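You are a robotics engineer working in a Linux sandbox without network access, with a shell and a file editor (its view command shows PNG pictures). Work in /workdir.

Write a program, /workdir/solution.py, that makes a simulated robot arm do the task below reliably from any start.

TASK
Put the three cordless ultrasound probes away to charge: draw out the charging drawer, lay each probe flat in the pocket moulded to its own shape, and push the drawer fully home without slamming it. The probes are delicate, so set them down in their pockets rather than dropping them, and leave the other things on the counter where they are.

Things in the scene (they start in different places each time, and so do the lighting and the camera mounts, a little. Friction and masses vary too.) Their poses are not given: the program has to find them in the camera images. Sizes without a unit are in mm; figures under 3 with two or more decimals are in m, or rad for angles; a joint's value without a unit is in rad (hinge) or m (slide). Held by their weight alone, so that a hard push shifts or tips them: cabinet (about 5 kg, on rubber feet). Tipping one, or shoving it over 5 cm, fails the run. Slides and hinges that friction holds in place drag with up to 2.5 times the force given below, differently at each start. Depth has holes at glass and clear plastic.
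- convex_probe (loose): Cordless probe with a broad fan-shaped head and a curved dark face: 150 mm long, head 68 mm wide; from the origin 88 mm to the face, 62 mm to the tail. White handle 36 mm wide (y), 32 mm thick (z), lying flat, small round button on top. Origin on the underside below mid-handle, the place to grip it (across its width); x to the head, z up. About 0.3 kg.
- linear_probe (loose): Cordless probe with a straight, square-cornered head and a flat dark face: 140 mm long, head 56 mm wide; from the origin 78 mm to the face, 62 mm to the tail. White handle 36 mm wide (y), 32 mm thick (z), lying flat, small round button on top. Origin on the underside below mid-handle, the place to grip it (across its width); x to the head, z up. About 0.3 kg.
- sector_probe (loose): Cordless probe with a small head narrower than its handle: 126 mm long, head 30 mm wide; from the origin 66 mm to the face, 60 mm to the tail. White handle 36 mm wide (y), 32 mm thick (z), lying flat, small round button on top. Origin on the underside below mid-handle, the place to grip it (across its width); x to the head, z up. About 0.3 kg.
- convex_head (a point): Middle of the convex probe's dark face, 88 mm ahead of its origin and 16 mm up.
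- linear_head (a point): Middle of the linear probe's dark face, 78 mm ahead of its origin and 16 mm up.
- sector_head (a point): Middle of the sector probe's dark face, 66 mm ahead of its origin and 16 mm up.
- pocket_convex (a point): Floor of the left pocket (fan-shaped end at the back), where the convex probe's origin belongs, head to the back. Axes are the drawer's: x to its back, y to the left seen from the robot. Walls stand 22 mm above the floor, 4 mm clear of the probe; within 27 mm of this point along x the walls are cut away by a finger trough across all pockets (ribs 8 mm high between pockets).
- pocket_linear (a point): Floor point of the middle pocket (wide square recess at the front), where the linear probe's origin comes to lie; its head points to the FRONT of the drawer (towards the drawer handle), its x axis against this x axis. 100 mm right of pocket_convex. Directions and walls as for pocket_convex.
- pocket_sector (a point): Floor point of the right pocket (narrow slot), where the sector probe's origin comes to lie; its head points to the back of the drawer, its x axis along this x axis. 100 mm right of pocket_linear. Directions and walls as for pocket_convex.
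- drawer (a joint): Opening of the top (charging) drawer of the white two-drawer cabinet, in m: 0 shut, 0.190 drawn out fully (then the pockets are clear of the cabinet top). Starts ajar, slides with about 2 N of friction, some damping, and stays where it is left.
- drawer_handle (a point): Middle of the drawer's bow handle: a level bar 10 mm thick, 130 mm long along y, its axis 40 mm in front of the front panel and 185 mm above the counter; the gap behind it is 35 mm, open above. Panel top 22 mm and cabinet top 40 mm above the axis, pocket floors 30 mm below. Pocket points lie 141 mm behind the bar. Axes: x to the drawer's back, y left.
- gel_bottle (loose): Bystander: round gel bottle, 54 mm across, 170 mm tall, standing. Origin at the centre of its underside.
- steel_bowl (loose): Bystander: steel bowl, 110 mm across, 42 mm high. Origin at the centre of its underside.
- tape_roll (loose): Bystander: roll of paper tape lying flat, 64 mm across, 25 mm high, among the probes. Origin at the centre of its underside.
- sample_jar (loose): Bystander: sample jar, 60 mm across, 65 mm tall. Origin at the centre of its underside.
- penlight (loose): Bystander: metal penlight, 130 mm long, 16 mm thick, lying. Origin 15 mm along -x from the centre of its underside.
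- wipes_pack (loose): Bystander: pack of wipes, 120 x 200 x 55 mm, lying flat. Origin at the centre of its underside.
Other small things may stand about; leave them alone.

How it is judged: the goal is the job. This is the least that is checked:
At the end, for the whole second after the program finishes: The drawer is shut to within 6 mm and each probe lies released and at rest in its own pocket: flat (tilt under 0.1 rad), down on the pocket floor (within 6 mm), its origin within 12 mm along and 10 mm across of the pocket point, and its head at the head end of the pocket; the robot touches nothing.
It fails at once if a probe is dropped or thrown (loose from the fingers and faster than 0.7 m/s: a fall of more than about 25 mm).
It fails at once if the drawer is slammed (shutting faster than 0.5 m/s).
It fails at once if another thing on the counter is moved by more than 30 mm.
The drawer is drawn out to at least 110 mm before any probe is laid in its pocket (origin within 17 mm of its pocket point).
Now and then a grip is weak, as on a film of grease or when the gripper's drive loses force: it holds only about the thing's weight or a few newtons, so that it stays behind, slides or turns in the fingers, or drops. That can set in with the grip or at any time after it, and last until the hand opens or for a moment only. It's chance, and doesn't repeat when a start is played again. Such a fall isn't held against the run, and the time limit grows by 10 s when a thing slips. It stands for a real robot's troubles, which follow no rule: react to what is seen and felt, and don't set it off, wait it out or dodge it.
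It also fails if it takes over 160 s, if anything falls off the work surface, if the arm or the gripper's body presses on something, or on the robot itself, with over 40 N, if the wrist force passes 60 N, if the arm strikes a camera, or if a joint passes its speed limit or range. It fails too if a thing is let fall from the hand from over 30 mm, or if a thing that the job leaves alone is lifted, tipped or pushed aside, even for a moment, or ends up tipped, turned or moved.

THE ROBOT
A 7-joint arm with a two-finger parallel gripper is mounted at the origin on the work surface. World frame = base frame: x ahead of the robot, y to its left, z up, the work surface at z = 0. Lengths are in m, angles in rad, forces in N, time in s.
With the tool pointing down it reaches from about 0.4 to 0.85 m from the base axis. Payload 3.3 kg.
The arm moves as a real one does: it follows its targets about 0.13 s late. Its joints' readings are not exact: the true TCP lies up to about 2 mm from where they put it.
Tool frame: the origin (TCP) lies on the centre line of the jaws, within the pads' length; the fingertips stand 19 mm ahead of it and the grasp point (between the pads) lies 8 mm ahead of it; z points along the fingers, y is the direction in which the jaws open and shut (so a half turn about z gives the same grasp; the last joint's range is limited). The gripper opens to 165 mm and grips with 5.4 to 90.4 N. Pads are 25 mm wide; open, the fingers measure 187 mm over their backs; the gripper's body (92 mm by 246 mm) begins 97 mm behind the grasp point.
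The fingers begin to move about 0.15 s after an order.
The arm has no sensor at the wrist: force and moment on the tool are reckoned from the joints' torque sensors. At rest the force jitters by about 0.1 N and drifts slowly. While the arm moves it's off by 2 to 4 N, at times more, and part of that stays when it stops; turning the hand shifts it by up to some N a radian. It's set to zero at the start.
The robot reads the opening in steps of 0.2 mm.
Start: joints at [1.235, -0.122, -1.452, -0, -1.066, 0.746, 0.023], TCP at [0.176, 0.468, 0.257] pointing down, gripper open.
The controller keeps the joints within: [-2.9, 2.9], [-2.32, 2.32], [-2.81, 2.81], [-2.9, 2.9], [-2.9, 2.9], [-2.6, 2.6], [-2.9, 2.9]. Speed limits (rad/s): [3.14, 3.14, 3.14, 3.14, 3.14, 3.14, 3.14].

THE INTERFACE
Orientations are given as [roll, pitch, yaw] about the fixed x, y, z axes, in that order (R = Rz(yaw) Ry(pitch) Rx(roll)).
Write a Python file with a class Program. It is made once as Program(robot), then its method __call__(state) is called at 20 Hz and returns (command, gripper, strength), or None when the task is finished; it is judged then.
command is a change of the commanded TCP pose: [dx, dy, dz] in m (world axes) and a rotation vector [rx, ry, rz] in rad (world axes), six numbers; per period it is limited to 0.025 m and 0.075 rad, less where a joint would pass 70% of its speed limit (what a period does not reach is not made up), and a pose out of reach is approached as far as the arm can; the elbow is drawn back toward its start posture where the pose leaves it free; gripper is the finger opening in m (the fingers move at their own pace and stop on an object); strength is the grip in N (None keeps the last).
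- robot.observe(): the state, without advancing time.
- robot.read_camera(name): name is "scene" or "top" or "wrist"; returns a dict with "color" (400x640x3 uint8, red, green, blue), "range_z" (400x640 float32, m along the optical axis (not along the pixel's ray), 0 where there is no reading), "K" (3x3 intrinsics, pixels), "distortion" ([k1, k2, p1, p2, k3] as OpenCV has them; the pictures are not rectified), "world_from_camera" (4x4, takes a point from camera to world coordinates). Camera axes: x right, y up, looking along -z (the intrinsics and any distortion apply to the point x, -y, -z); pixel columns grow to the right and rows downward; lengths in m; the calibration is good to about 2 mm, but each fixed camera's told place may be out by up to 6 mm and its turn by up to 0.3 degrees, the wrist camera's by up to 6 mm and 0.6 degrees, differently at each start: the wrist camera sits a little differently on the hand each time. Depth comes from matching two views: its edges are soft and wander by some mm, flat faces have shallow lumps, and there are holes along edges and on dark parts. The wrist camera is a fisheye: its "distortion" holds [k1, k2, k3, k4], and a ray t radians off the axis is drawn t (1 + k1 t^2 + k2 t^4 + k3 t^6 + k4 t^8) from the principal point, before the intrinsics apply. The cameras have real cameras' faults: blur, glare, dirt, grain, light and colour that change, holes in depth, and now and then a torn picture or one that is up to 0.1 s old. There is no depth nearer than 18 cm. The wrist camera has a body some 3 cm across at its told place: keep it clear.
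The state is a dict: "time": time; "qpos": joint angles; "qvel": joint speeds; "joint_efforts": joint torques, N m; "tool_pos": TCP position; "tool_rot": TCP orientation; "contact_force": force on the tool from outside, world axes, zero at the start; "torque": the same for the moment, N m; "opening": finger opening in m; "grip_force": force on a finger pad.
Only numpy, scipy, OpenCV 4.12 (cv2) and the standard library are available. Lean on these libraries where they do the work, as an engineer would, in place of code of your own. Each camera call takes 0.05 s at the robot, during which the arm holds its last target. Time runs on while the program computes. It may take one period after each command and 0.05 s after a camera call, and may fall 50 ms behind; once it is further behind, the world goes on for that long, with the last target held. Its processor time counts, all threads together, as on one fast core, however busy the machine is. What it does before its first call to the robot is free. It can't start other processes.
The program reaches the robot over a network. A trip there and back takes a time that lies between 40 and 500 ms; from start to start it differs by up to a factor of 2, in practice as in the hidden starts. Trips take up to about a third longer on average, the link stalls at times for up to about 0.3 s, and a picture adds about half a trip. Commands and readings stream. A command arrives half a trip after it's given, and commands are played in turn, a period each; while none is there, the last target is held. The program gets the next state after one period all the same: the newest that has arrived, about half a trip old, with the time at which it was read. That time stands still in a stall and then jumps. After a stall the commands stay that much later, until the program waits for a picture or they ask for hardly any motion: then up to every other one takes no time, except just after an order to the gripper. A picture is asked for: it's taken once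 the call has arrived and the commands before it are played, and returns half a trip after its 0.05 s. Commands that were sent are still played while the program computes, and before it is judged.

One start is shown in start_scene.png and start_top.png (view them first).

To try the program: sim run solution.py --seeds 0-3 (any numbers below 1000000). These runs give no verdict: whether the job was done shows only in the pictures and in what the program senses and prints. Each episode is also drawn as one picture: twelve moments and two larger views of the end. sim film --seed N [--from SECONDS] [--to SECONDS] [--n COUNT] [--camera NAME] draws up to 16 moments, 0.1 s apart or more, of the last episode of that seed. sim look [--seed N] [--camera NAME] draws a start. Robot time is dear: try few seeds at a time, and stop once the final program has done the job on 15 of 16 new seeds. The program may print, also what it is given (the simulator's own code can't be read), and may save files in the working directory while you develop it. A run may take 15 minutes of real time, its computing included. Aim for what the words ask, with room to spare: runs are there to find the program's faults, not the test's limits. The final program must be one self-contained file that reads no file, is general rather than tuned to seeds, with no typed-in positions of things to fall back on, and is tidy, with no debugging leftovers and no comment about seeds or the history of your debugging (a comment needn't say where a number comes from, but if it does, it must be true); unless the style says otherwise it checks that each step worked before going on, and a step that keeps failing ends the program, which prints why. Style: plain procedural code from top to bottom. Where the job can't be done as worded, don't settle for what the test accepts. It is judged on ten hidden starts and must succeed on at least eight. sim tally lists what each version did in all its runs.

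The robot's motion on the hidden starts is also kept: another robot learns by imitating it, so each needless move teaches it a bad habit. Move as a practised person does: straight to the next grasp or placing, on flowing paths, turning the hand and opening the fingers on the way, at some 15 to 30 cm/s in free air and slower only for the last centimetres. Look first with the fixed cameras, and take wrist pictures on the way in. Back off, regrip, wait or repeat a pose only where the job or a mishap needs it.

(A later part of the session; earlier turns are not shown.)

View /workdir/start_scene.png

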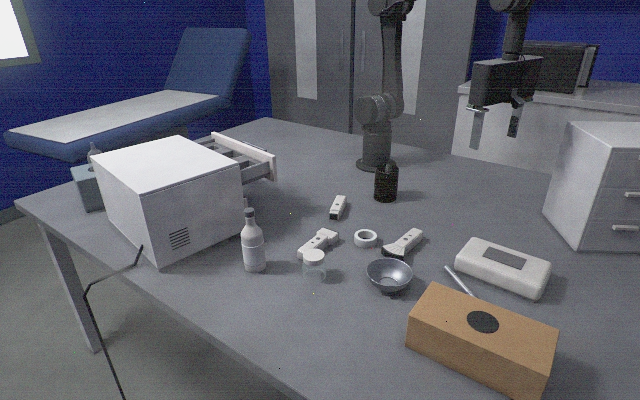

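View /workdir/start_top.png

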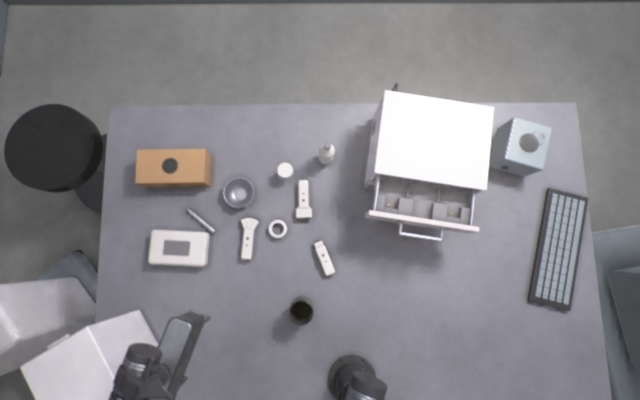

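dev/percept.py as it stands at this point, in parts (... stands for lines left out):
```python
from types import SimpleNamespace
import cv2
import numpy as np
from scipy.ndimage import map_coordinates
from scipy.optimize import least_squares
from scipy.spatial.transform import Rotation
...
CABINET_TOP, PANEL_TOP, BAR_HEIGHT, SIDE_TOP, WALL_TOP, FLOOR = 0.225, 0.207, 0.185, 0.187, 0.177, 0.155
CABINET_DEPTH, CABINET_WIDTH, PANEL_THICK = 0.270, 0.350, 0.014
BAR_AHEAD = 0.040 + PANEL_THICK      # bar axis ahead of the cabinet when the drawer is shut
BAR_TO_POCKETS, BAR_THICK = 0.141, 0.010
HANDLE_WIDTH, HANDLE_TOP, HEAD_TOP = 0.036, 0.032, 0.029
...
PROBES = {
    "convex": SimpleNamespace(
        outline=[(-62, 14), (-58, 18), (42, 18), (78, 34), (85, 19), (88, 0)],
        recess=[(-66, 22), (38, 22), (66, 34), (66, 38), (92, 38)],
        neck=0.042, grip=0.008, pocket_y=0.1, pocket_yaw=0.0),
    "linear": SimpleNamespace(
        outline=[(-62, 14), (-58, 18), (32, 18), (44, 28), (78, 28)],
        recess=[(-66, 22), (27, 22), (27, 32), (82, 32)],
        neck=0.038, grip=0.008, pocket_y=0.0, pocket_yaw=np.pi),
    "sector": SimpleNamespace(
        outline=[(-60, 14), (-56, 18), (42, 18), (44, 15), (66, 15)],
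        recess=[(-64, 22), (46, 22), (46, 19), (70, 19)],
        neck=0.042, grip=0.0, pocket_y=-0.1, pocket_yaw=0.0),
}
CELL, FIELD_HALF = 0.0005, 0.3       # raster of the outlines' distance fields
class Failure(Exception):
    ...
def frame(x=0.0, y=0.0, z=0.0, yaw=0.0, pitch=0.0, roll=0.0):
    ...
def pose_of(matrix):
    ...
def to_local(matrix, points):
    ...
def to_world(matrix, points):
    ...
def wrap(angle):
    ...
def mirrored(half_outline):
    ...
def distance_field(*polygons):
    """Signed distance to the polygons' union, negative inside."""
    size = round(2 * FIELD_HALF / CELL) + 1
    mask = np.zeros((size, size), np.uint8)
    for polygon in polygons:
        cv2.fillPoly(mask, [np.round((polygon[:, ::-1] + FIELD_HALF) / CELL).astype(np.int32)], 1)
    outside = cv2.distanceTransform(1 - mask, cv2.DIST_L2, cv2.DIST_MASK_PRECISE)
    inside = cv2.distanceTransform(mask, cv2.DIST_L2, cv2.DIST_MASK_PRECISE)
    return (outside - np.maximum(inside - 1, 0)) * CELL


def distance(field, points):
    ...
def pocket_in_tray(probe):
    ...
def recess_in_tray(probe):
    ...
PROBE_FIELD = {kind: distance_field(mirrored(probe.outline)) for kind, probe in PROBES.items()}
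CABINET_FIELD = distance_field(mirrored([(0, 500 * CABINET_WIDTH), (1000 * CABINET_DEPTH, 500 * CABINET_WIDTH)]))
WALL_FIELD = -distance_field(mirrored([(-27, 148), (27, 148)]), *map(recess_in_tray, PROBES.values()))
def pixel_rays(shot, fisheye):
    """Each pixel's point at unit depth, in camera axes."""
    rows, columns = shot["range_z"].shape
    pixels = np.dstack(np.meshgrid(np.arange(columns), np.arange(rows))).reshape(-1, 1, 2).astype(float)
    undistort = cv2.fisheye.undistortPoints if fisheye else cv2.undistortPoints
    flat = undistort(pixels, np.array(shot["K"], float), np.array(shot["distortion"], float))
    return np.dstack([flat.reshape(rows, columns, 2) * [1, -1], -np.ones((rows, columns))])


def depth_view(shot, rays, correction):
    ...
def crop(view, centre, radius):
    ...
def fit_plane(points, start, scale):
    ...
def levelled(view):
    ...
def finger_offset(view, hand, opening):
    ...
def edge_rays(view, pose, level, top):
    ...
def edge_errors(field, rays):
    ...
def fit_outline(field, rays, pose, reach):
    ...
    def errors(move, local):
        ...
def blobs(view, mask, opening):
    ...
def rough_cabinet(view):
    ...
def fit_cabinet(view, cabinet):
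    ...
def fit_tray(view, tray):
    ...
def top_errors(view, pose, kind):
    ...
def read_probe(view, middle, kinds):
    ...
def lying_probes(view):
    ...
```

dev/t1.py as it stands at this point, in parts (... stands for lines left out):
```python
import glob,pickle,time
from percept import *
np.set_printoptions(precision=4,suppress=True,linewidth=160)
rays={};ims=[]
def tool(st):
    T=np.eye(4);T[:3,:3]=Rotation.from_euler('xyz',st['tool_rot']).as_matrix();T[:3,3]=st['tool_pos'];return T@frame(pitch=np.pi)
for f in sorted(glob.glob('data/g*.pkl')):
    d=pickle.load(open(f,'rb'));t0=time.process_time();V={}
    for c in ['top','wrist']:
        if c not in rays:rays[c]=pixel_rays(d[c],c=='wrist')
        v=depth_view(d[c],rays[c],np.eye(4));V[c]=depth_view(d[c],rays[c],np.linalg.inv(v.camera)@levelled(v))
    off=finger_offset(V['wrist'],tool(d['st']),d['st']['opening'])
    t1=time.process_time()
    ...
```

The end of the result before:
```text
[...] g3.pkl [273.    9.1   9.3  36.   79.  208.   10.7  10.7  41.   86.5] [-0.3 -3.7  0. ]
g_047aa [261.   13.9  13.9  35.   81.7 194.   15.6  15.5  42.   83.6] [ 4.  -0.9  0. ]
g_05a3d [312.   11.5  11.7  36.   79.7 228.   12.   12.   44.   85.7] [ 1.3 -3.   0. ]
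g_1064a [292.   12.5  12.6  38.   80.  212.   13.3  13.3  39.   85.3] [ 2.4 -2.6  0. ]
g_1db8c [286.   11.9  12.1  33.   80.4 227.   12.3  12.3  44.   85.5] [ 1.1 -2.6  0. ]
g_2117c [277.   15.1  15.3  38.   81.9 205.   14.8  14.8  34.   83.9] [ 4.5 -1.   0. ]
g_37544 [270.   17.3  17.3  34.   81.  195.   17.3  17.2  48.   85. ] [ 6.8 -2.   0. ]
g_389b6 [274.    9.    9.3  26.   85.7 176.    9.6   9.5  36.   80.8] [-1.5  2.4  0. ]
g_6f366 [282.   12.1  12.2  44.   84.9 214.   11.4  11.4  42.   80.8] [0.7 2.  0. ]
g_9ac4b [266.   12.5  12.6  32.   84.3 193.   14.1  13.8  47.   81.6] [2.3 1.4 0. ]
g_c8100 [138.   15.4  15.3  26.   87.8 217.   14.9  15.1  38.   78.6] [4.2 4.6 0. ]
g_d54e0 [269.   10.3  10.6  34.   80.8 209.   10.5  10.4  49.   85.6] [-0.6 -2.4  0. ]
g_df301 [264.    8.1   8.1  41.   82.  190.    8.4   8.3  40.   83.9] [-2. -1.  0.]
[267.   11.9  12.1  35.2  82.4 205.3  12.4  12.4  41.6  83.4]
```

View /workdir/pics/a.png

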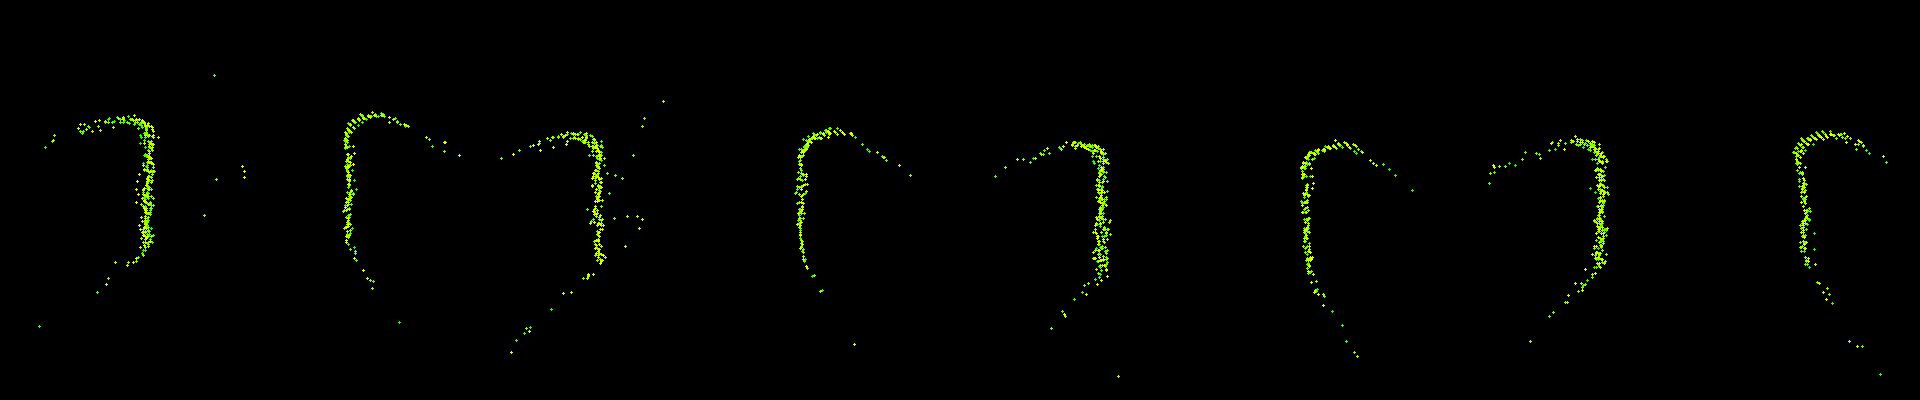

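```bash
cd /workdir; cat > solution.py <<'E'
"""Put three ultrasound probes away in the cabinet's charging drawer.

Everything is found in depth pictures: roughly from the top camera, then exactly from the wrist
camera on the way in. The steps that move the arm are generators that yield one command a period.

Frames are 4x4 matrices and poses are [x, y, z, yaw, pitch, roll]. The hand's frame lies at the TCP,
with z back along the fingers and x towards the wrist camera, so an upright hand has no pitch or roll.
"""
from itertools import product
from types import SimpleNamespace

import cv2
import numpy as np
from scipy.ndimage import convolve1d, map_coordinates
from scipy.optimize import least_squares, linear_sum_assignment
from scipy.spatial import ConvexHull
from scipy.spatial.transform import Rotation

# The cabinet's frame lies on the counter below the middle of its front edge, the tray's below the
# middle pocket's point; both have x to the back. Heights are above the counter.
CABINET_TOP, PANEL_TOP, BAR_HEIGHT, SIDE_TOP, WALL_TOP, FLOOR = 0.225, 0.207, 0.185, 0.187, 0.177, 0.155
CABINET_DEPTH, CABINET_WIDTH, PANEL_THICK, BAR_THICK = 0.270, 0.350, 0.014, 0.010
BAR_AHEAD = 0.040 + PANEL_THICK         # of the cabinet, with the drawer shut
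BAR_TO_POCKETS = 0.141
TROUGH_HALF = 0.027
DRAWN_OUT = 0.187                       # just short of the drawer's stop

# Outlines are (x, half width) in mm. A probe's head begins at `neck`; `grip` is the place along x
# nearest its centre of mass at which the fingers still fit the trough. The farthest pocket comes first.
HANDLE_WIDTH, HANDLE_TOP, HEAD_TOP = 0.036, 0.032, 0.029
PROBES = {
    "sector": SimpleNamespace(
        outline=[(-60, 14), (-56, 18), (42, 18), (44, 15), (66, 15)],
        recess=[(-64, 22), (27, 22), (70, 21)],
        neck=0.042, grip=0.0, pocket_y=-0.1, pocket_yaw=0.0),
    "linear": SimpleNamespace(
        outline=[(-62, 14), (-58, 18), (32, 18), (44, 28), (78, 28)],
        recess=[(-66, 22), (27, 22), (27, 32), (82, 32)],
        neck=0.038, grip=0.008, pocket_y=0.0, pocket_yaw=np.pi),
    "convex": SimpleNamespace(
        outline=[(-62, 14), (-58, 18), (44, 18), (78, 33), (85, 19), (88, 0)],
        recess=[(-66, 22), (45, 22), (64, 31), (64, 38), (92, 38)],
        neck=0.042, grip=0.008, pocket_y=0.1, pocket_yaw=0.0),
}

# Parts of the hand as (x from, x to, half width, underside) in its frame.
PAD_HALF = 0.0125
BODY = [(-0.046, 0.046, 0.123, 0.089), (0.0, 0.09, 0.05, 0.075), (-0.02, 0.02, 0.08, 0.07)]
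FINGERS = [(-PAD_HALF, PAD_HALF, 0.038, -0.019)]
LOAD = [(-0.08, 0.08, 0.034, -0.03), (-0.06, 0.06, 0.034, -0.068)]     # a probe, level or hanging
YAW_RANGE = 2.75                        # of the hand, either side of the arm's bearing

PERIOD = 0.05
FAST, MEDIUM, SLOW, CREEP, TURN_RATE = 0.28, 0.16, 0.07, 0.035, 1.1
BLEND = np.hanning(11)[1:-1] / np.hanning(11).sum()
MARGIN = 0.02                           # kept from obstacles in free air
GRIP_HEIGHT = 0.030                     # TCP above a probe's underside
BAR_GRIP_HEIGHT = BAR_HEIGHT + 0.005
LOOK_AT_PROBE, LOOK_AT_BAR, LOOK_AT_POCKET = 0.09, 0.25, 0.275
BAR_OPENING, PROBE_OPENING = 0.034, 0.054
BAR_STRENGTH, PROBE_STRENGTH, PIVOT_STRENGTH = 25.0, 45.0, 12.0
BUMP = 12.0                             # change of force that means a collision
TRIES = 4
CELL, FIELD_HALF = 0.0005, 0.2          # raster of the outlines' distance fields


class Failure(Exception):
    """The job can't go on."""


# ------------------------------------------------------------------ geometry

def frame(x=0.0, y=0.0, z=0.0, yaw=0.0, pitch=0.0, roll=0.0):
    matrix = np.eye(4)
    matrix[:3, :3] = Rotation.from_euler("ZYX", [yaw, pitch, roll]).as_matrix()
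    matrix[:3, 3] = x, y, z
    return matrix


def pose_of(matrix):
    return np.r_[matrix[:3, 3], Rotation.from_matrix(matrix[:3, :3]).as_euler("ZYX")]


def to_local(matrix, points):
    return (points - matrix[:3, 3]) @ matrix[:3, :3]


def to_world(matrix, points):
    return points @ matrix[:3, :3].T + matrix[:3, 3]


def wrap(angle):
    return (angle + np.pi) % (2 * np.pi) - np.pi


def bearing(point):
    return np.arctan2(point[1], point[0])


def apart(first, second):
    """Level distance between two frames."""
    return np.linalg.norm(first[:2, 3] - second[:2, 3])


def mirrored(half_outline):
    half = np.array(half_outline) / 1000
    return np.vstack([half, half[::-1] * [1, -1]])


def distance_field(*polygons):
    """Signed distance to the polygons' union, negative inside."""
    size = round(2 * FIELD_HALF / CELL) + 1
    mask = np.zeros((size, size), np.uint8)
    for polygon in polygons:
        cv2.fillPoly(mask, [np.round((polygon[:, ::-1] + FIELD_HALF) / CELL).astype(np.int32)], 1)
    outside = cv2.distanceTransform(1 - mask, cv2.DIST_L2, cv2.DIST_MASK_PRECISE)
    inside = cv2.distanceTransform(mask, cv2.DIST_L2, cv2.DIST_MASK_PRECISE)
    return (outside - np.maximum(inside - 1, 0)) * CELL


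def distance(field, points):
    cells = np.moveaxis(np.nan_to_num(points[..., :2] + FIELD_HALF), -1, 0) / CELL
    return map_coordinates(field, cells, order=1, mode="nearest")


def pocket(tray, kind):
    """The frame of a probe that lies in its pocket."""
    return tray @ frame(0, PROBES[kind].pocket_y, FLOOR, PROBES[kind].pocket_yaw)


def tray_of(cabinet, opening):
    return cabinet @ frame(BAR_TO_POCKETS - BAR_AHEAD - opening)


def middle_of(kind):
    """The middle of a probe's length, in its frame."""
    outline = PROBES[kind].outline
    return frame((outline[0][0] + outline[-1][0]) / 2000)


def level_grid(length, width):
    x, y = np.meshgrid(np.arange(*length, 0.005), np.arange(-width / 2, width / 2 + 0.001, 0.005))
    return np.c_[x.ravel(), y.ravel(), np.zeros(x.size)]


PROBE_FIELD = {kind: distance_field(mirrored(probe.outline)) for kind, probe in PROBES.items()}
WALL_FIELD = -distance_field(
    mirrored([(-1000 * TROUGH_HALF, 150), (1000 * TROUGH_HALF, 150)]),
    *(mirrored(probe.recess) * np.cos(probe.pocket_yaw) + [0, probe.pocket_y] for probe in PROBES.values()))


# ------------------------------------------------------------------ depth pictures

def pixel_rays(shot, fisheye):
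    """Each pixel's point at unit depth, in camera axes."""
    rows, columns = shot["range_z"].shape
    pixels = np.dstack(np.meshgrid(np.arange(columns), np.arange(rows))).reshape(-1, 1, 2).astype(float)
    undistort = cv2.fisheye.undistortPoints if fisheye else cv2.undistortPoints
    flat = undistort(pixels, np.array(shot["K"], float), np.array(shot["distortion"], float))
    return np.dstack([flat.reshape(rows, columns, 2) * [1, -1], -np.ones((rows, columns))])


def take_picture(rig, name):
    """A view: the camera's frame and a grid of world points, NaN where unknown, thin holes filled."""
    shot = rig.robot.read_camera(name)
    if name not in rig.rays:
        rig.rays[name] = pixel_rays(shot, fisheye=name == "wrist")
    depth = shot["range_z"].astype(np.float32)
    known = (depth > 0).astype(np.float32)
    thin = cv2.morphologyEx(known, cv2.MORPH_CLOSE, np.ones((5, 5))) > 0
    around = cv2.GaussianBlur(depth, (5, 5), 1.2) / np.maximum(cv2.GaussianBlur(known, (5, 5), 1.2), 1e-6)
    depth = cv2.medianBlur(np.where(known > 0, depth, around), 3)
    depth[~thin] = np.nan
    camera = np.array(shot["world_from_camera"]) @ rig.mount_error.get(name, np.eye(4))
    return SimpleNamespace(points=to_world(camera, rig.rays[name] * depth[..., None]), camera=camera)


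def moved(view, shift):
    return SimpleNamespace(points=to_world(shift, view.points), camera=shift @ view.camera)


def crop(view, centre, radius):
    """The part of a view that shows the surroundings of a frame's origin."""
    near = np.linalg.norm(view.points[::4, ::4] - centre[:3, 3], axis=2) < radius
    x, y, width, height = 4 * np.array(cv2.boundingRect(near.astype(np.uint8)))
    return SimpleNamespace(points=view.points[y:y + height + 2, x:x + width + 2], camera=view.camera)


def grown(mask, size):
    return cv2.dilate(mask.astype(np.uint8), np.ones((size, size))) > 0


def patches(view, mask, thinnest):
    """The points of each sizeable patch of a mask, its thin parts removed."""
    kernel = cv2.getStructuringElement(cv2.MORPH_ELLIPSE, (thinnest, thinnest))
    mask = cv2.morphologyEx(cv2.medianBlur(mask.astype(np.uint8), 3), cv2.MORPH_OPEN, kernel)
    mask[np.isnan(view.points[..., 2])] = 0
    count, labels, stats, _ = cv2.connectedComponentsWithStats(mask)
    return [view.points[labels == label] for label in range(1, count) if stats[label, cv2.CC_STAT_AREA] > 60]


def fit_linear(inputs, values, noise):
    """Robust fit of values = inputs @ slopes + offset; returns the slopes and then the offset."""
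    terms = np.c_[inputs, np.ones(len(values))]
    start = np.linalg.lstsq(terms, values, rcond=None)[0]
    return least_squares(lambda fit: terms @ fit - values, start, jac=lambda _: terms.copy(),
                         loss="cauchy", f_scale=noise).x


def edge_points(view, place, level, ceiling):
    """Where the seen surface crosses a level, in a place's frame, away from holes and from higher things."""
    points = to_local(place, view.points)
    points[grown(~(points[..., 2] < ceiling), 5)] = np.nan
    found = []
    for first, second in ((points[:, :-1], points[:, 1:]), (points[:-1], points[1:])):
        crossing = (first[..., 2] - level) * (second[..., 2] - level) < 0
        first, second = first[crossing], second[crossing]
        found.append(first + (second - first) * (level - first[:, 2:]) / (second[:, 2:] - first[:, 2:]))
    return np.vstack(found)


def edge_rays(view, place, level, top):
    """Sight lines along the edges of a flat top, each as its world points at `level` and at `top`.

    Such a line meets a side that faces the camera at `level`, and grazes any other side at its top.
    """
    low = edge_points(view, place, level, top + 0.012)
    eye = to_local(place, view.camera[:3, 3])
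    return to_world(place, np.stack([low, low + (eye - low) * (top - level) / (eye[2] - level)], axis=1))


def edge_errors(field, rays, place):
    return distance(field, to_local(place, rays)).min(axis=1)


def fit_outline(field, rays, place, reach):
    """Slide and turn a frame in its own plane until its outline lies on the edges within reach.

    Returns the new frame and the number of edge points on the outline.
    """
    def shifted(move):
        return place @ frame(move[0], move[1], 0, move[2])

    move = np.zeros(3)
    for limit in (reach, 0.005):
        near = rays[np.abs(edge_errors(field, rays, shifted(move))) < limit]
        if len(near) < 10:
            return place, 0
        near = near[::1 + len(near) // 400]
        move = least_squares(lambda m: np.r_[edge_errors(field, near, shifted(m)), m * [0.3, 0.3, 0.03]], move,
                             x_scale=[1, 1, 10], loss="cauchy", f_scale=limit / 4, ftol=1e-4).x
    return shifted(move), np.sum(np.abs(edge_errors(field, rays, shifted(move))) < 0.003)


# ------------------------------------------------------------------ calibrating the cameras

def levelling(view):
    """The shift that tilts and raises the camera so that the counter lies at z = 0, or None."""
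    points = view.points[::5, ::5].reshape(-1, 3)
    points = points[(np.abs(points[:, 2]) < 0.02) & (np.linalg.norm(points[:, :2], axis=1) < 1.0)]
    if len(points) < 300:
        return None
    along_x, along_y, offset = fit_linear(points[:, :2], points[:, 2], 0.002)
    eye = view.camera[:3, 3]
    height = eye[2] - (along_x * eye[0] + along_y * eye[1] + offset)
    return frame(eye[0], eye[1], height, 0, along_x, -along_y) @ frame(*-eye)


def finger_offset(view, hand, opening):
    """How far from their true place the view shows the open fingers, in the hand's frame, or None."""
    points = to_local(hand, view.points.reshape(-1, 3))
    offsets = []
    for side in (1, -1):
        behind_pad = side * points[:, 1] - opening / 2
        on_finger = (np.abs(points[:, 0]) < 0.03) & (np.abs(behind_pad) < 0.02) & (np.abs(points[:, 2]) < 0.017)
        if on_finger.sum() > 100:
            offsets.append([np.percentile(points[on_finger, 0], 90) - PAD_HALF,
                            side * np.percentile(behind_pad[on_finger], 30), 0])
    return np.mean(offsets, axis=0) if offsets else None


def calibrate_wrist(rig):
    """Find how the wrist camera really sits, from the counter and the open fingers."""
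    hand = hand_frame(rig.state)
    for _ in range(TRIES):
        view = take_picture(rig, "wrist")
        shift = levelling(view)
        offset = None if shift is None else finger_offset(moved(view, shift), hand, rig.state["opening"])
        if offset is not None and np.linalg.norm(offset) < 0.012:
            rig.mount_error["wrist"] = np.linalg.inv(view.camera) @ frame(*-hand[:3, :3] @ offset) @ shift @ view.camera
            return
    raise Failure("the wrist camera doesn't show the counter and the fingers")


# ------------------------------------------------------------------ finding the cabinet

def rough_cabinet(view):
    """The cabinet's frame, from the level rectangle of its top's size and height, or None."""
    for points in patches(view, np.abs(view.points[..., 2] - CABINET_TOP) < 0.008, 7):
        centre, sides, angle = cv2.minAreaRect(points[:, :2].astype(np.float32))
        if np.abs(np.sort(sides) - [CABINET_DEPTH, CABINET_WIDTH]).max() < 0.04:
            yaw = np.radians(angle) + (np.pi / 2 if sides[0] > sides[1] else 0)
            if np.cos(yaw - bearing(centre)) < 0:
                yaw += np.pi
            return frame(*centre, 0, yaw) @ frame(-CABINET_DEPTH / 2)
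    return None


def fit_cabinet(view, cabinet):
    """The cabinet's frame, moved onto the front edge of its top, or None."""
    edge = edge_points(crop(view, cabinet @ frame(z=CABINET_TOP), 0.2), cabinet, CABINET_TOP - 0.006, CABINET_TOP + 0.01)
    edge = edge[(np.abs(edge[:, :2]) < [0.025, 0.15]).all(axis=1)]
    if len(edge) < 40 or np.ptp(edge[:, 1]) < 0.1:
        return None
    slope, offset = fit_linear(edge[:, 1], edge[:, 0], 0.001)
    return cabinet @ frame(offset, yaw=-slope)


def drawer_opening(view, cabinet):
    """The drawer's opening, from where the top of its front panel lies, or None."""
    x, y, z = to_local(cabinet, view.points.reshape(-1, 3)).T
    x = x[(np.abs(z - PANEL_TOP) < 0.005) & (np.abs(y) < 0.15) & (x < -0.002) & (x > -0.22)]
    if len(x) < 60:
        return None
    counts, bins = np.histogram(x, np.arange(-0.22, 0.001, 0.002))
    peak = bins[np.convolve(counts, np.ones(5), "same").argmax()]
    return -np.median(x[np.abs(x - peak) < 0.012]) - PANEL_THICK / 2


def fit_tray(view, tray):
    """The tray's frame, moved onto the pockets' walls, or None."""
    view = crop(view, tray @ frame(z=WALL_TOP), 0.18)
    points = to_local(tray, view.points.reshape(-1, 3))
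    tops = points[(np.abs(points - [0, 0, WALL_TOP]) < [0.08, 0.14, 0.005]).all(axis=1), 2]
    if len(tops) < 200:
        return None
    tray = tray @ frame(z=np.median(tops) - WALL_TOP)
    rays = edge_rays(view, tray, (FLOOR + WALL_TOP) / 2, WALL_TOP - 0.004)
    rays = rays[(np.abs(to_local(tray, rays[:, 0])[:, :2]) < [0.098, 0.16]).all(axis=1)]
    tray, support = fit_outline(WALL_FIELD, rays, tray, 0.016)
    return tray if support >= 60 else None


# ------------------------------------------------------------------ finding the probes

def top_errors(view, place, kind):
    """How far the points seen inside a probe's outline lie above where its top belongs."""
    points = to_local(place, view.points.reshape(-1, 3))
    points = points[(np.abs(points - [0, 0, HANDLE_TOP]) < [0.09, 0.04, 0.05]).all(axis=1)]
    points = points[distance(PROBE_FIELD[kind], points) < -0.007]
    return points[:, 2] - np.where(points[:, 0] < PROBES[kind].neck, HANDLE_TOP, HEAD_TOP)


def read_probe(view, spot, kinds, level=HANDLE_TOP / 2):
    """Fit each kind, either way round, to the thing at a spot (a frame below its middle, x along it).

    Returns (misfit, kind, frame) for each fit; the misfit runs from 0 for a perfect match to 1.
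    """
    view = crop(view, spot @ frame(z=level), 0.12)
    rays = edge_rays(view, spot, level, HEAD_TOP)
    rays = rays[(np.abs(to_local(spot, rays[:, 1])[:, :2]) < [0.095, 0.045]).all(axis=1)]
    readings = []
    for kind, turn in product(kinds, (0, np.pi)):
        place = spot @ frame(yaw=turn) @ np.linalg.inv(middle_of(kind))
        place, support = fit_outline(PROBE_FIELD[kind], rays, place, 0.02)
        top = top_errors(view, place, kind)
        misfit = 1.0
        if support >= 30 and len(top) >= 30:
            errors = edge_errors(PROBE_FIELD[kind], rays, place), top - np.clip(np.median(top), -0.003, 0.003)
            misfit = np.mean([np.mean(np.minimum((error / 0.005) ** 2, 1)) for error in errors])
        readings.append((misfit, kind, place))
    return readings


def probe_spots(view, mask, flat):
    """The spots of the probe-sized patches of a mask; those that aren't `flat` on the counter may be tilted."""
    spots = []
    for points in patches(view, mask, 5):
        middle = points.mean(axis=0)
        spot = frame(middle[0], middle[1], 0, bearing(np.linalg.eigh(np.cov(points[:, :2].T))[1][:, 1]))
        if not flat:
            local = to_local(spot, points)
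            along, across, height = fit_linear(local[:, :2], local[:, 2], 0.001)
            spot = spot @ frame(0, 0, height, 0, -np.arctan(along), np.arctan(across)) @ frame(z=0.001 - HANDLE_TOP)
        low, high = np.percentile(to_local(spot, points)[:, :2], [1, 99], axis=0)
        length, width = high - low
        if 0.08 < length < 0.18 and 0.012 < width < 0.08:
            spots.append(spot @ frame((low[0] + high[0]) / 2))
    return spots


def spots_on_counter(view):
    return probe_spots(view, np.abs(view.points[..., 2] - HEAD_TOP) < 0.009, flat=True)


def spots_in_drawer(view, scene):
    points = to_local(scene.tray, view.points)
    mask = (np.abs(points - [0.007, 0, WALL_TOP + 0.03]) < [0.09, 0.146, 0.026]).all(axis=2)
    for kind in PROBES.keys() - scene.spots.keys():
        beside = distance(PROBE_FIELD[kind], to_local(pocket(scene.tray, kind), view.points)) > 0.006
        mask &= beside | (points[..., 2] > FLOOR + HANDLE_TOP + 0.004)
    return probe_spots(view, mask, flat=False)


def rough_probes(view, cabinet):
    """Each probe's spot, x towards its head, or None. A doubt is settled for the smaller turn into the pocket."""
    def doubt(reading):
        misfit, kind, place = reading
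        return misfit + 0.04 * (1 - place[:3, 0] @ pocket(cabinet, kind)[:3, 0])

    best = []
    for spot in spots_on_counter(view):
        readings = read_probe(view, spot, PROBES)
        best.append([min((reading for reading in readings if reading[1] == kind), key=doubt) for kind in PROBES])
    if len(best) < len(PROBES):
        return None
    rows, columns = linear_sum_assignment([[doubt(reading) for reading in row] for row in best])
    chosen = [best[row][column] for row, column in zip(rows, columns)]
    if max(misfit for misfit, _, _ in chosen) > 0.55:
        return None
    return {kind: place @ middle_of(kind) for _, kind, place in chosen}


def seated(view, tray, kind):
    """Whether a probe lies flat on its pocket's floor; None if the view doesn't show it."""
    errors = top_errors(view, pocket(tray, kind), kind)
    return bool(np.mean(np.abs(errors) < 0.0035) > 0.8) if len(errors) >= 60 else None


def fit_held(view, place, kind):
    """The frame of the probe in the fingers, which may have slid or pitched from `place`, or None."""
    view = crop(view, place, 0.12)
    points = view.points[view.points[..., 2] > SIDE_TOP + 0.012]
    x, y, z = to_local(place, points).T
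    strip = (np.abs(y) < 0.011) & (np.abs(x) < 0.055) & (z < 0.06)
    x, z = x[strip], z[strip] - np.where(x[strip] < PROBES[kind].neck, HANDLE_TOP, HEAD_TOP)
    if len(x) < 40 or np.ptp(x) < 0.025:
        return None
    slope, offset = fit_linear(x, z, 0.001)
    if np.mean(np.abs(slope * x + offset - z) < 0.003) < 0.6:
        return None
    pivot = frame(PROBES[kind].grip, 0, HANDLE_TOP * 0.7)
    pitched = pivot @ frame(pitch=-np.arctan(slope)) @ np.linalg.inv(pivot)
    top = to_world(pitched, np.array([0, 0, HANDLE_TOP]))
    place = place @ frame(z=slope * top[0] + offset + HANDLE_TOP - top[2]) @ pitched
    fitted, _ = fit_outline(PROBE_FIELD[kind], edge_rays(view, place, 0.008, HEAD_TOP), place, 0.016)
    slide = to_local(place, fitted[:3, 3])[0]
    return place @ frame(np.sign(slide) * np.clip(2 * (abs(slide) - 0.002), 0, abs(slide)))


# ------------------------------------------------------------------ obstacles

def things_on_counter(view, hand, cabinet, spots):
    """The highest point in each square centimetre, without the robot, the drawer and the probes."""
    along, across, height = np.moveaxis(to_local(frame(yaw=bearing(hand[:3, 3])), view.points), -1, 0)
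    arm = (height > CABINET_TOP) & (np.abs(across) < 0.16) & (along < np.linalg.norm(hand[:2, 3]) + 0.12)
    points = view.points[(height > 0.012) & (np.hypot(along, across) > 0.15) & ~grown(arm, 11)]
    drawer = (np.abs(to_local(cabinet, points)[:, :2] - [-0.15, 0]) < [0.16, 0.19]).all(axis=1)
    points = points[~drawer]
    for kind, spot in spots.items():
        beside = distance(PROBE_FIELD[kind], to_local(spot @ np.linalg.inv(middle_of(kind)), points)) > 0.012
        points = points[beside | (points[:, 2] > HANDLE_TOP + 0.01)]
    points = points[np.argsort(-points[:, 2])]
    return points[np.unique(np.round(points[:, :2] / 0.01), axis=0, return_index=True)[1]]


def obstacles(scene, but=None):
    """Points on the tops of everything the hand must clear, `but` one probe."""
    walls = level_grid((-0.085, 0.103), 0.31)
    walls[:, 2] = np.where(np.abs(walls[:, 1]) > 0.149, SIDE_TOP, WALL_TOP)
    drawer = np.vstack([walls[distance(WALL_FIELD, walls) < 0],
                        level_grid((-0.1, -0.086), 0.34) + [0, 0, PANEL_TOP],
                        level_grid((-0.146, -0.1), 0.13) + [0, 0, BAR_HEIGHT + BAR_THICK / 2]])
    front = level_grid((0, 0.02), CABINET_WIDTH) + [0, 0, CABINET_TOP]
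    probe = level_grid((-0.075, 0.076), 0.04) + [0, 0, HANDLE_TOP]
    return np.vstack([scene.things, to_world(scene.tray, drawer), to_world(scene.cabinet, front),
                      *(to_world(scene.spots.get(kind, pocket(scene.tray, kind)), probe) for kind in PROBES if kind != but)])


def headroom(points, hand, parts, margin):
    """How far the hand could sink before one of its parts, widened by the margin, met a point."""
    x, y, z = to_local(hand, points).T
    return min(underside - z[(x > back - margin) & (x < front + margin) & (np.abs(y) < half + margin)].max(initial=-1)
               for back, front, half, underside in parts)


# ------------------------------------------------------------------ moving

def hand_frame(state):
    roll, pitch, yaw = state["tool_rot"]
    return frame(*state["tool_pos"], yaw, pitch, roll) @ frame(pitch=np.pi)


def hand_pose(hand):
    """The hand's pose, its yaw counted the way round that the last joint can turn."""
    pose = pose_of(hand)
    pose[3] = bearing(pose) + wrap(pose[3] - bearing(pose))
    return pose


def command(rig, pose):
    turn = Rotation.from_euler("ZYX", pose[3:]) * Rotation.from_euler("ZYX", rig.target[3:]).inv()
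    change = np.r_[pose[:3] - rig.target[:3], turn.as_rotvec()]
    rig.target = pose
    return change, rig.opening, rig.strength


def hold(rig, seconds, until=lambda: False):
    """Keep still for a time, or until a condition holds; returns whether it does."""
    for _ in range(round(seconds / PERIOD)):
        if until():
            return True
        yield command(rig, rig.target)
    return until()


def travel(rig, legs, halt=lambda: False, opening=None):
    """Pass through (hand frame, speed) legs with blended corners, the fingers going to `opening` half way.

    Brakes and returns False as soon as `halt` holds.
    """
    poses = np.array([rig.target] + [hand_pose(hand) for hand, _ in legs])
    steps = np.diff(poses, axis=0)
    spans = np.maximum(np.linalg.norm(steps[:, :3], axis=1) / [speed for _, speed in legs],
                       np.linalg.norm(steps[:, 3:], axis=1) / TURN_RATE)
    times = np.r_[0, np.cumsum(spans)]
    lead = len(BLEND) // 2
    clock = PERIOD * np.arange(1 - lead, np.ceil(times[-1] / PERIOD) + lead + 1)
    path = convolve1d(np.array([np.interp(clock, times, axis) for axis in poses.T]).T, BLEND, axis=0, mode="nearest")
    for index, pose in enumerate(path):
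        if halt():
            step = pose - rig.target
            for share in (0.7, 0.4, 0.15):
                yield command(rig, rig.target + share * step)
            return False
        if opening is not None and 2 * index >= len(path):
            rig.opening = opening
        yield command(rig, pose)
    return True


def route(rig, points, goal, parts, rise=0.0):
    """Legs that first rise by at least `rise`, then swing round the base in the lowest arch over the points."""
    start, end = rig.target, hand_pose(goal)
    shares = np.linspace(0, 1, 31)
    poses = np.linspace(start, end, len(shares))
    radii = np.linspace(np.hypot(*start[:2]), np.hypot(*end[:2]), len(shares))
    bearings = np.linspace(bearing(start), bearing(end), len(shares))
    poses[:, :2] = np.c_[radii * np.cos(bearings), radii * np.sin(bearings)]
    heights = np.array([pose[2] + max(0, MARGIN - headroom(points, frame(*pose), parts, MARGIN)) for pose in poses])
    heights[0] = max(heights[0], start[2] + rise)
    corners = np.sort(ConvexHull(np.vstack([np.c_[shares, heights], [[0, -1], [1, -1]]])).vertices)[:-2]
    poses[:, 2] = np.interp(shares, shares[corners], heights[corners])
    return [(frame(*pose), FAST) for pose in poses] + [(goal, FAST)]


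def look(rig):
    """A wrist view once the arm is at rest, which is also when the target is squared with the arm's reading."""
    yield from hold(rig, 0.25)
    view = take_picture(rig, "wrist")
    rig.state = rig.robot.observe()
    rig.rest_force = np.array(rig.state["contact_force"])
    error = hand_pose(hand_frame(rig.state)) - rig.target
    view.hand = frame(*rig.target + error)
    rig.target = rig.target + error * (0.5 if np.abs(error[:3]).max() < 0.004 else 1.0)
    return view


def look_for(rig, what, measure):
    """Take wrist pictures until `measure` finds something in one; returns that and the view."""
    for _ in range(TRIES):
        view = yield from look(rig)
        found = measure(view)
        if found is not None:
            return found, view
    raise Failure(f"can't make out {what}")


def push_back(rig, direction):
    """The force against a motion in a direction, counted from the last look."""
    return (rig.rest_force - rig.state["contact_force"]) @ direction


def arrived(rig, tolerance=0.002):
    return np.linalg.norm(rig.state["tool_pos"] - rig.target[:3]) < tolerance


def lower(rig, legs, halt=lambda: False):
    """Go down along the legs; returns False, with the pressure eased, if something is in the way."""
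    def bumped():
        return push_back(rig, [0, 0, -1]) > BUMP

    if (yield from travel(rig, legs, lambda: bumped() or halt())):
        yield from hold(rig, 1.2, lambda: arrived(rig, 0.003) or bumped() or halt())
    short = rig.state["tool_pos"][2] - legs[-1][0][2, 3]
    if bumped():
        yield from travel(rig, [(hand_frame(rig.state), MEDIUM)])
    return short < 0.005 and not halt()


def grip(rig, width, strength):
    """Close the fingers; returns whether they stopped on something of this width."""
    rig.opening, rig.strength = 0.0, strength
    yield from hold(rig, 1.5, lambda: rig.state["grip_force"] > 0.5 * strength)
    return abs(rig.state["opening"] - width) < 0.003


def release(rig, opening):
    rig.opening = opening
    yield from hold(rig, 0.25)


# ------------------------------------------------------------------ the drawer

def survey(rig):
    """The scene as the top camera shows it. `spots` holds the probes that are still to be put away."""
    for _ in range(TRIES):
        view = take_picture(rig, "top")
        shift = levelling(view)
        if shift is None:
            continue
        view = moved(view, shift)
        cabinet = rough_cabinet(view)
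        if cabinet is None:
            continue
        opening, spots = drawer_opening(view, cabinet), rough_probes(view, cabinet)
        if opening is not None and spots is not None:
            things = things_on_counter(view, hand_frame(rig.state), cabinet, spots)
            return SimpleNamespace(cabinet=cabinet, tray=tray_of(cabinet, opening), spots=spots, things=things)
    raise Failure("the top camera doesn't show the cabinet and three probes")


def measure_drawer(rig, scene):
    """Update the cabinet and the tray from above the handle; returns the drawer's opening."""
    def measure(view):
        cabinet = fit_cabinet(view, scene.cabinet)
        opening = None if cabinet is None else drawer_opening(view, cabinet)
        return None if opening is None else (cabinet, opening)

    (scene.cabinet, opening), _ = yield from look_for(rig, "the drawer's front", measure)
    scene.tray = tray_of(scene.cabinet, opening)
    return opening


def draw_out(rig, scene):
    """Grip the handle from above and draw the drawer out."""
    def at_bar(tray, height):
        return tray @ frame(-BAR_TO_POCKETS, 0, height, np.pi / 2)

    for _ in range(TRIES):
        legs = route(rig, obstacles(scene), at_bar(scene.tray, LOOK_AT_BAR), BODY + FINGERS)
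        yield from travel(rig, legs, opening=BAR_OPENING)
        yield from measure_drawer(rig, scene)
        legs = [(at_bar(scene.tray, PANEL_TOP + 0.022), MEDIUM), (at_bar(scene.tray, BAR_GRIP_HEIGHT), SLOW)]
        if (yield from lower(rig, legs)) and (yield from grip(rig, BAR_THICK, BAR_STRENGTH)):
            legs = [(at_bar(tray_of(scene.cabinet, DRAWN_OUT - 0.012), BAR_GRIP_HEIGHT), MEDIUM),
                    (at_bar(tray_of(scene.cabinet, DRAWN_OUT), BAR_GRIP_HEIGHT), SLOW)]
            yield from travel(rig, legs, lambda: push_back(rig, -scene.cabinet[:3, 0]) > 2 * BUMP)
            yield from hold(rig, 1.2, lambda: arrived(rig))
            slack = (rig.state["opening"] - BAR_THICK) / 2
            opening = -to_local(scene.cabinet, rig.state["tool_pos"])[0] - BAR_AHEAD - slack
            scene.tray = tray_of(scene.cabinet, opening)
            if opening > DRAWN_OUT - 0.005:
                yield from release(rig, BAR_OPENING)
                print(f"drawer drawn out to {1000 * opening:.0f} mm")
                return
        yield from release(rig, BAR_OPENING)
        print("the drawer didn't come out; taking the handle again")
    raise Failure("can't draw the drawer out")


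def before_bar(tray, height, gap):
    """The hand in front of the handle, with a gap between the edges of its fingers and the bar."""
    return tray @ frame(-BAR_TO_POCKETS - BAR_THICK / 2 - PAD_HALF - gap, 0, height)


def check_pockets(rig, scene):
    """On the way to the handle, see that every probe lies in its pocket; one that doesn't is to be done again."""
    def measure(view):
        tray = fit_tray(view, scene.tray)
        verdicts = {} if tray is None else {kind: seated(view, tray, kind) for kind in PROBES}
        return (tray, verdicts) if verdicts and None not in verdicts.values() else None

    legs = route(rig, obstacles(scene), before_bar(scene.tray, LOOK_AT_BAR, 0.012), BODY + FINGERS)
    yield from travel(rig, legs)
    (scene.tray, verdicts), view = yield from look_for(rig, "the probes in their pockets", measure)
    cabinet = fit_cabinet(view, scene.cabinet)
    scene.cabinet = scene.cabinet if cabinet is None else cabinet
    for kind in PROBES:
        if not verdicts[kind]:
            print(f"the {kind} probe doesn't lie right in its pocket")
            scene.spots[kind] = pocket(scene.tray, kind) @ middle_of(kind)


def push_home(rig, scene):
    """Push the handle with the edges of the fingers, slowly at the end, and see that the drawer is shut."""
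    for _ in range(TRIES):
        shut = tray_of(scene.cabinet, 0)
        opening = -to_local(shut, scene.tray[:3, 3])[0]
        legs = [(before_bar(scene.tray, PANEL_TOP + 0.01, 0.012), MEDIUM),
                (before_bar(scene.tray, BAR_GRIP_HEIGHT, 0.012), MEDIUM),
                (before_bar(scene.tray, BAR_GRIP_HEIGHT, 0), SLOW),
                (before_bar(shut, BAR_GRIP_HEIGHT, min(opening, 0.012)), MEDIUM),
                (before_bar(shut, BAR_GRIP_HEIGHT, -0.003), CREEP)]
        yield from travel(rig, legs, lambda: push_back(rig, shut[:3, 0]) > 2 * BUMP)
        yield from hold(rig, 0.2)
        here = frame(*rig.target)
        legs = [(here @ frame(-0.015, 0, 0.008), MEDIUM), (here @ frame(-0.025, 0, LOOK_AT_BAR - here[2, 3]), MEDIUM)]
        yield from travel(rig, legs)
        opening = yield from measure_drawer(rig, scene)
        if opening < 0.003:
            print(f"drawer shut, gap seen {1000 * opening:.1f} mm")
            return
        print(f"the drawer still stands {1000 * opening:.0f} mm open")
    raise Failure("can't shut the drawer")


# ------------------------------------------------------------------ the probes

def grasp_of(place, kind):
    """The hand on a probe, the way round that suits its pocket unless the last joint can't turn so far."""
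    hand = place @ frame(PROBES[kind].grip, 0, GRIP_HEIGHT, PROBES[kind].pocket_yaw)
    pose = hand_pose(hand)
    return hand if abs(pose[3] - bearing(pose)) < YAW_RANGE else hand @ frame(yaw=np.pi)


def clear_grasp(points, place, kind):
    """The grasp nearest the plain one, raised or leant if need be, that keeps the hand off the points."""
    plain = grasp_of(place, kind)
    changes = product((0, 0.005, 0.01), (0, 0.2, -0.2, 0.45, -0.45), (0, 0.12, -0.12, 0.25, -0.25, 0.4, -0.4))
    for lift, pitch, roll in sorted(changes, key=lambda c: 30 * c[0] + abs(c[1]) + 2 * abs(c[2])):
        hand = plain @ frame(0, 0, lift - 0.008, 0, pitch, roll) @ frame(z=0.008)
        if headroom(points, hand, BODY, 0.008) > 0.008 and headroom(points, hand, FINGERS, 0.001) > 0.002:
            return hand
    raise Failure(f"there is no room for the hand at the {kind} probe")


def search(view, scene, kind):
    """A probe's frame, wherever the view shows it on the counter or in the drawer, or None."""
    others = [spot for other, spot in scene.spots.items() if other != kind]
    readings = []
    for spots, level in ((spots_on_counter(view), HANDLE_TOP / 2), (spots_in_drawer(view, scene), HEAD_TOP - 0.005)):
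        for spot in spots:
            if all(apart(spot, other) > 0.035 for other in others):
                readings += read_probe(view, spot, [kind], level)
    misfit, _, place = min(readings, key=lambda reading: reading[0], default=(1, kind, None))
    return place if misfit < 0.35 else None


def hover_over(rig, scene, place, kind):
    """Bring the open, upright hand over a probe and look down at it."""
    x, y, z, yaw, _, _ = hand_pose(grasp_of(place, kind))
    hover = frame(x, y, z + LOOK_AT_PROBE, yaw)
    points = obstacles(scene)
    hover[2, 3] += max(0, MARGIN - headroom(points, hover, BODY + FINGERS, MARGIN))
    yield from travel(rig, route(rig, points, hover, BODY + FINGERS), opening=PROBE_OPENING)
    return (yield from look(rig))


def find_lost(rig, scene, view, kind):
    """Look round for a probe that isn't where it was expected, and return its frame."""
    x, y = scene.spots[kind][:2, 3]
    lookouts = [frame(x, y, LOOK_AT_POCKET, bearing((x, y))) @ frame(-0.07),
                before_bar(scene.tray, LOOK_AT_POCKET, -0.04),
                scene.tray @ frame(-BAR_TO_POCKETS, CABINET_WIDTH, LOOK_AT_POCKET)]
    place = search(view, scene, kind)
    while place is None and lookouts:
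        yield from travel(rig, route(rig, obstacles(scene), lookouts.pop(0), BODY + FINGERS))
        place = search((yield from look(rig)), scene, kind)
    if place is None:
        raise Failure(f"can't find the {kind} probe lying flat on the counter or in the drawer")
    return place


def approach(rig, scene, kind):
    """Go to a probe and make out what and where it is. Returns its kind and frame, None if it is in its pocket."""
    spot = scene.spots[kind]
    view = yield from hover_over(rig, scene, spot @ np.linalg.inv(middle_of(kind)), kind)
    if spot[2, 3] < FLOOR / 2:
        misfit, seen, place = min(read_probe(view, spot, scene.spots), key=lambda reading: reading[0])
        if misfit < 0.2:
            if seen != kind:
                scene.spots[kind] = scene.spots[seen] @ frame(yaw=PROBES[seen].pocket_yaw - PROBES[kind].pocket_yaw)
            kind = seen
        else:
            place = yield from find_lost(rig, scene, view, kind)
    else:
        tray = fit_tray(view, scene.tray)
        scene.tray = scene.tray if tray is None else tray
        if seated(view, scene.tray, kind):
            return kind, None
        place = yield from find_lost(rig, scene, view, kind)
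    scene.spots[kind] = place @ middle_of(kind)
    grasp = hand_pose(grasp_of(place, kind))
    if np.linalg.norm(grasp[:2] - rig.target[:2]) > 0.04 or abs(grasp[3] - rig.target[3]) > 0.5:
        closer = search((yield from hover_over(rig, scene, place, kind)), scene, kind)
        place = place if closer is None else closer
    return kind, place


def holding(rig):
    return abs(rig.state["opening"] - HANDLE_WIDTH) < 0.004


def note_loss(rig, scene, kind, held):
    """Open the hand, and expect the probe below where it left the fingers."""
    x, y, _, yaw, _, _ = pose_of(rig.last_held @ held @ middle_of(kind))
    over_drawer = (np.abs(to_local(scene.tray, np.array([x, y, 0]))[:2]) < [0.11, 0.16]).all()
    scene.spots[kind] = frame(x, y, WALL_TOP if over_drawer else 0, yaw)
    yield from release(rig, PROBE_OPENING)


def free_place(rig, points, turn):
    """The nearest hand frame, turned so far from the arm's bearing, at which a probe can be laid on the counter."""
    hands = [frame(yaw=angle) @ frame(radius, 0, GRIP_HEIGHT, turn)
             for radius, angle in product(np.arange(0.44, 0.66, 0.02), bearing(rig.target) + np.arange(0, 1.3, 0.05))]
    for margin in (0.035, 0.015):
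        for hand in hands:
            if headroom(points, hand, BODY + FINGERS + LOAD[:1], margin) > 0:
                return hand
    raise Failure("there is no room on the counter to take a new grip")


def set_down(rig, scene, kind, held, low_end):
    """Lay a badly held probe on the counter. The hand sinks in an arc about its low end, so that it swings flat."""
    points = obstacles(scene, but=kind)
    wrong_way = held[0, 0] * np.cos(PROBES[kind].pocket_yaw) < 0
    hand = free_place(rig, points, np.pi / 3 if wrong_way else 0)
    arc = [hand @ frame(low_end * 0.075 * (1 - np.cos(angle)), 0, 0.07 * np.sin(angle))
           for angle in np.linspace(np.pi / 2, 0, 9)]
    legs = route(rig, points, arc[0], BODY + FINGERS + LOAD)
    if (yield from travel(rig, legs, lambda: not holding(rig))):
        rig.strength, rig.rest_force = PIVOT_STRENGTH, np.array(rig.state["contact_force"])
        yield from lower(rig, [(place, SLOW) for place in arc], lambda: not holding(rig))
    yield from note_loss(rig, scene, kind, held)


def put_away(rig, scene, kind):
    """One try at a probe. Returns what went wrong, or None once it is in its pocket."""
    kind, place = yield from approach(rig, scene, kind)
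    if place is None:
        del scene.spots[kind]
        return None

    hand = clear_grasp(obstacles(scene, but=kind), place, kind)
    legs = [(hand @ frame(z=0.04), MEDIUM), (hand @ frame(z=0.015), MEDIUM), (hand, SLOW)]
    if not ((yield from lower(rig, legs)) and (yield from grip(rig, HANDLE_WIDTH, PROBE_STRENGTH))):
        yield from release(rig, PROBE_OPENING)
        return f"missed the grip on the {kind} probe"
    x, _, z, yaw, pitch, _ = pose_of(np.linalg.inv(hand) @ place)
    held = frame(x, 0, z, np.pi * round(yaw / np.pi), pitch)      # the jaws square the probe up
    head_end = np.sign(held[0, 0])
    if head_end != np.cos(PROBES[kind].pocket_yaw):
        yield from set_down(rig, scene, kind, held, 0)
        return f"had to turn the {kind} probe round on the counter"

    points = obstacles(scene, but=kind)
    hover = scene.tray @ frame(head_end * PROBES[kind].grip, PROBES[kind].pocket_y, LOOK_AT_POCKET)
    yield from travel(rig, route(rig, points, hover, BODY + FINGERS + LOAD, rise=0.04), lambda: not holding(rig))
    if holding(rig):
        scene.tray, view = yield from look_for(rig, "the pockets", lambda view: fit_tray(view, scene.tray))
    if not holding(rig):
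        yield from note_loss(rig, scene, kind, held)
        return f"the {kind} probe slipped out of the fingers"

    place = fit_held(view, view.hand @ held, kind)
    if place is None:
        yield from set_down(rig, scene, kind, held, head_end)
        return f"the {kind} probe swung down in the fingers"
    held = np.linalg.inv(view.hand) @ place
    fingertip = to_local(held, np.array([0, 0, -0.015]))
    if abs(held[2, 0]) > 0.35 or abs(fingertip[0]) > TROUGH_HALF - PAD_HALF - 0.001:
        yield from set_down(rig, scene, kind, held, -head_end * np.sign(held[2, 0]))
        return f"the {kind} probe shifted too far in the fingers"

    hand = frame(z=-0.0005) @ pocket(scene.tray, kind) @ np.linalg.inv(held)
    legs = [(frame(z=0.055) @ hand, MEDIUM), (frame(z=0.028) @ hand, MEDIUM), (hand, CREEP)]
    if (yield from lower(rig, legs, lambda: not holding(rig))):
        yield from release(rig, PROBE_OPENING)
        del scene.spots[kind]
        print(f"{kind} probe laid in its pocket")
        return None
    if holding(rig):
        yield from set_down(rig, scene, kind, held, 0)
    else:
        yield from note_loss(rig, scene, kind, held)
    return f"the {kind} probe didn't go into its pocket"


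# ------------------------------------------------------------------ the job

def job(rig):
    rig.target = hand_pose(hand_frame(rig.state))
    scene = survey(rig)
    calibrate_wrist(rig)
    yield from draw_out(rig, scene)
    for _ in range(len(PROBES) + 2 * TRIES):
        kind = next(kind for kind in PROBES if kind in scene.spots)
        trouble = yield from put_away(rig, scene, kind)
        if trouble:
            print(trouble)
        if not scene.spots:
            yield from check_pockets(rig, scene)
        if not scene.spots:
            yield from push_home(rig, scene)
            return
    raise Failure(f"too many failed tries; still out: {', '.join(scene.spots)}")


class Program:
    def __init__(self, robot):
        self.rig = SimpleNamespace(robot=robot, state=None, target=None, opening=None, strength=None,
                                   rest_force=None, last_held=None, rays={}, mount_error={})
        self.steps = job(self.rig)

    def __call__(self, state):
        rig = self.rig
        rig.state = state
        if rig.opening is None:
            rig.opening = state["opening"]
        if holding(rig):
            rig.last_held = hand_frame(state)
        try:
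            return next(self.steps, None)
        except Failure as reason:
            print(f"giving up: {reason}")
            return None
E
cat > dev/off.py <<'E'
import sys,glob,pickle,time;sys.path.insert(0,'/workdir')
from solution import *
np.set_printoptions(precision=3,suppress=True,linewidth=170)
class Fake:
    def __init__(s,d):s.d=d
    def read_camera(s,n):return s.d[n]
rays={}
for f in sorted(glob.glob('data/g*.pkl')):
    d=pickle.load(open(f,'rb'));rig=Program(Fake(d)).rig;rig.state=d['st'];rig.rays=rays;t=time.process_time()
    sc=survey(rig);calibrate_wrist(rig);t=time.process_time()-t
    sc.tray=tray_of(sc.cabinet,.187);o=[]
    for k in PROBES:
        pl=sc.spots[k]@np.linalg.inv(middle_of(k));P=obstacles(sc,k);g=grasp_of(pl,k)
        m=max([m for m in np.arange(-.02,.06,.002) if headroom(P,g,BODY,m)>.008]);mf=max([m for m in np.arange(-.012,.06,.002) if headroom(P,g,FINGERS,m)>.002])
        o.append(f"{k[:3]} {pose_of(pl)[:2]} {np.degrees(pose_of(pl)[3]):4.0f} body{m*1000:3.0f} fing{mf*1000:3.0f} {pose_of(np.linalg.inv(g)@clear_grasp(P,pl,k))[[2,4,5]].any(where=np.abs(pose_of(np.linalg.inv(g)@clear_grasp(P,pl,k))[[2,4,5]])>1e-4)}")
    print(f[5:12],round(t,2),len(sc.things),*o,sep=' | ')
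E
OMP_NUM_THREADS=1 python3 dev/off.py
```

```text
g0.pkl | 0.28 | 3910 | sec [0.438 0.101]    3 body 36 fing 58 False | lin [0.462 0.387] -159 body 58 fing 58 False | con [0.608 0.151]   51 body 58 fing 58 False
g1.pkl | 0.28 | 3753 | sec [0.599 0.172]   -7 body 58 fing 38 False | lin [0.465 0.365] -175 body 58 fing 44 False | con [0.433 0.119]   34 body 28 fing 58 False
g2.pkl | 0.22 | 3897 | sec [0.623 0.178]   -4 body 58 fing 56 False | lin [0.454 0.362] -129 body 58 fing 48 False | con [0.456 0.1  ]   56 body 36 fing 58 False
g3.pkl | 0.27 | 3816 | sec [0.436 0.386]   59 body 58 fing 58 False | lin [0.652 0.169] -123 body 26 fing 52 False | con [0.464 0.106]   31 body 10 fing 58 False
g_047aa | 0.27 | 3919 | sec [0.628 0.178] -110 body 28 fing 46 False | lin [0.433 0.113] -163 body 24 fing 58 False | con [0.468 0.4  ]   56 body 58 fing 34 False
g_05a3d | 0.21 | 3809 | sec [0.453 0.394]   26 body 58 fing 30 False | lin [0.65  0.146]  167 body 46 fing 34 False | con [0.462 0.106]   64 body 44 fing 58 False
g_1064a | 0.27 | 3814 | sec [0.605 0.136]  -14 body 58 fing 58 False | lin [0.441 0.113]  160 body 36 fing 58 False | con [0.474 0.395]   44 body 58 fing 48 False
g_1db8c | 0.27 | 3807 | sec [0.477 0.404]    9 body 58 fing 26 False | lin [0.626 0.158]  159 body 58 fing 28 False | con [0.466 0.121]  -18 body 50 fing 36 False
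g_2117c | 0.27 | 3863 | sec [0.476 0.353]   28 body 58 fing 28 False | lin [0.46  0.087] -132 body 18 fing 58 False | con [0.645 0.151]   71 body 24 fing 58 False
g_37544 | 0.23 | 3907 | sec [0.65  0.164]   17 body 10 fing 58 False | lin [0.434 0.097] -162 body -4 fing 58 True | con [0.481 0.397]  -22 body 58 fing 44 False
g_389b6 | 0.24 | 3880 | sec [0.465 0.372]   60 body 58 fing 50 False | lin [0.644 0.162] -130 body 56 fing 58 False | con [0.428 0.109]   56 body 54 fing 58 False
g_6f366 | 0.23 | 3907 | sec [0.631 0.129]   17 body 46 fing 58 False | lin [0.441 0.104] -158 body 22 fing 58 False | con [0.438 0.36 ]    2 body 58 fing 48 False
Traceback (most recent call last):
  File "/workdir/dev/off.py", line 14, in <module>
    m=max([m for m in np.arange(-.02,.06,.002) if headroom(P,g,BODY,m)>.008]);mf=max([m for m in np.arange(-.012,.06,.002) if headroom(P,g,FINGERS,m)>.002])
ValueError: max() iterable argument is empty
```

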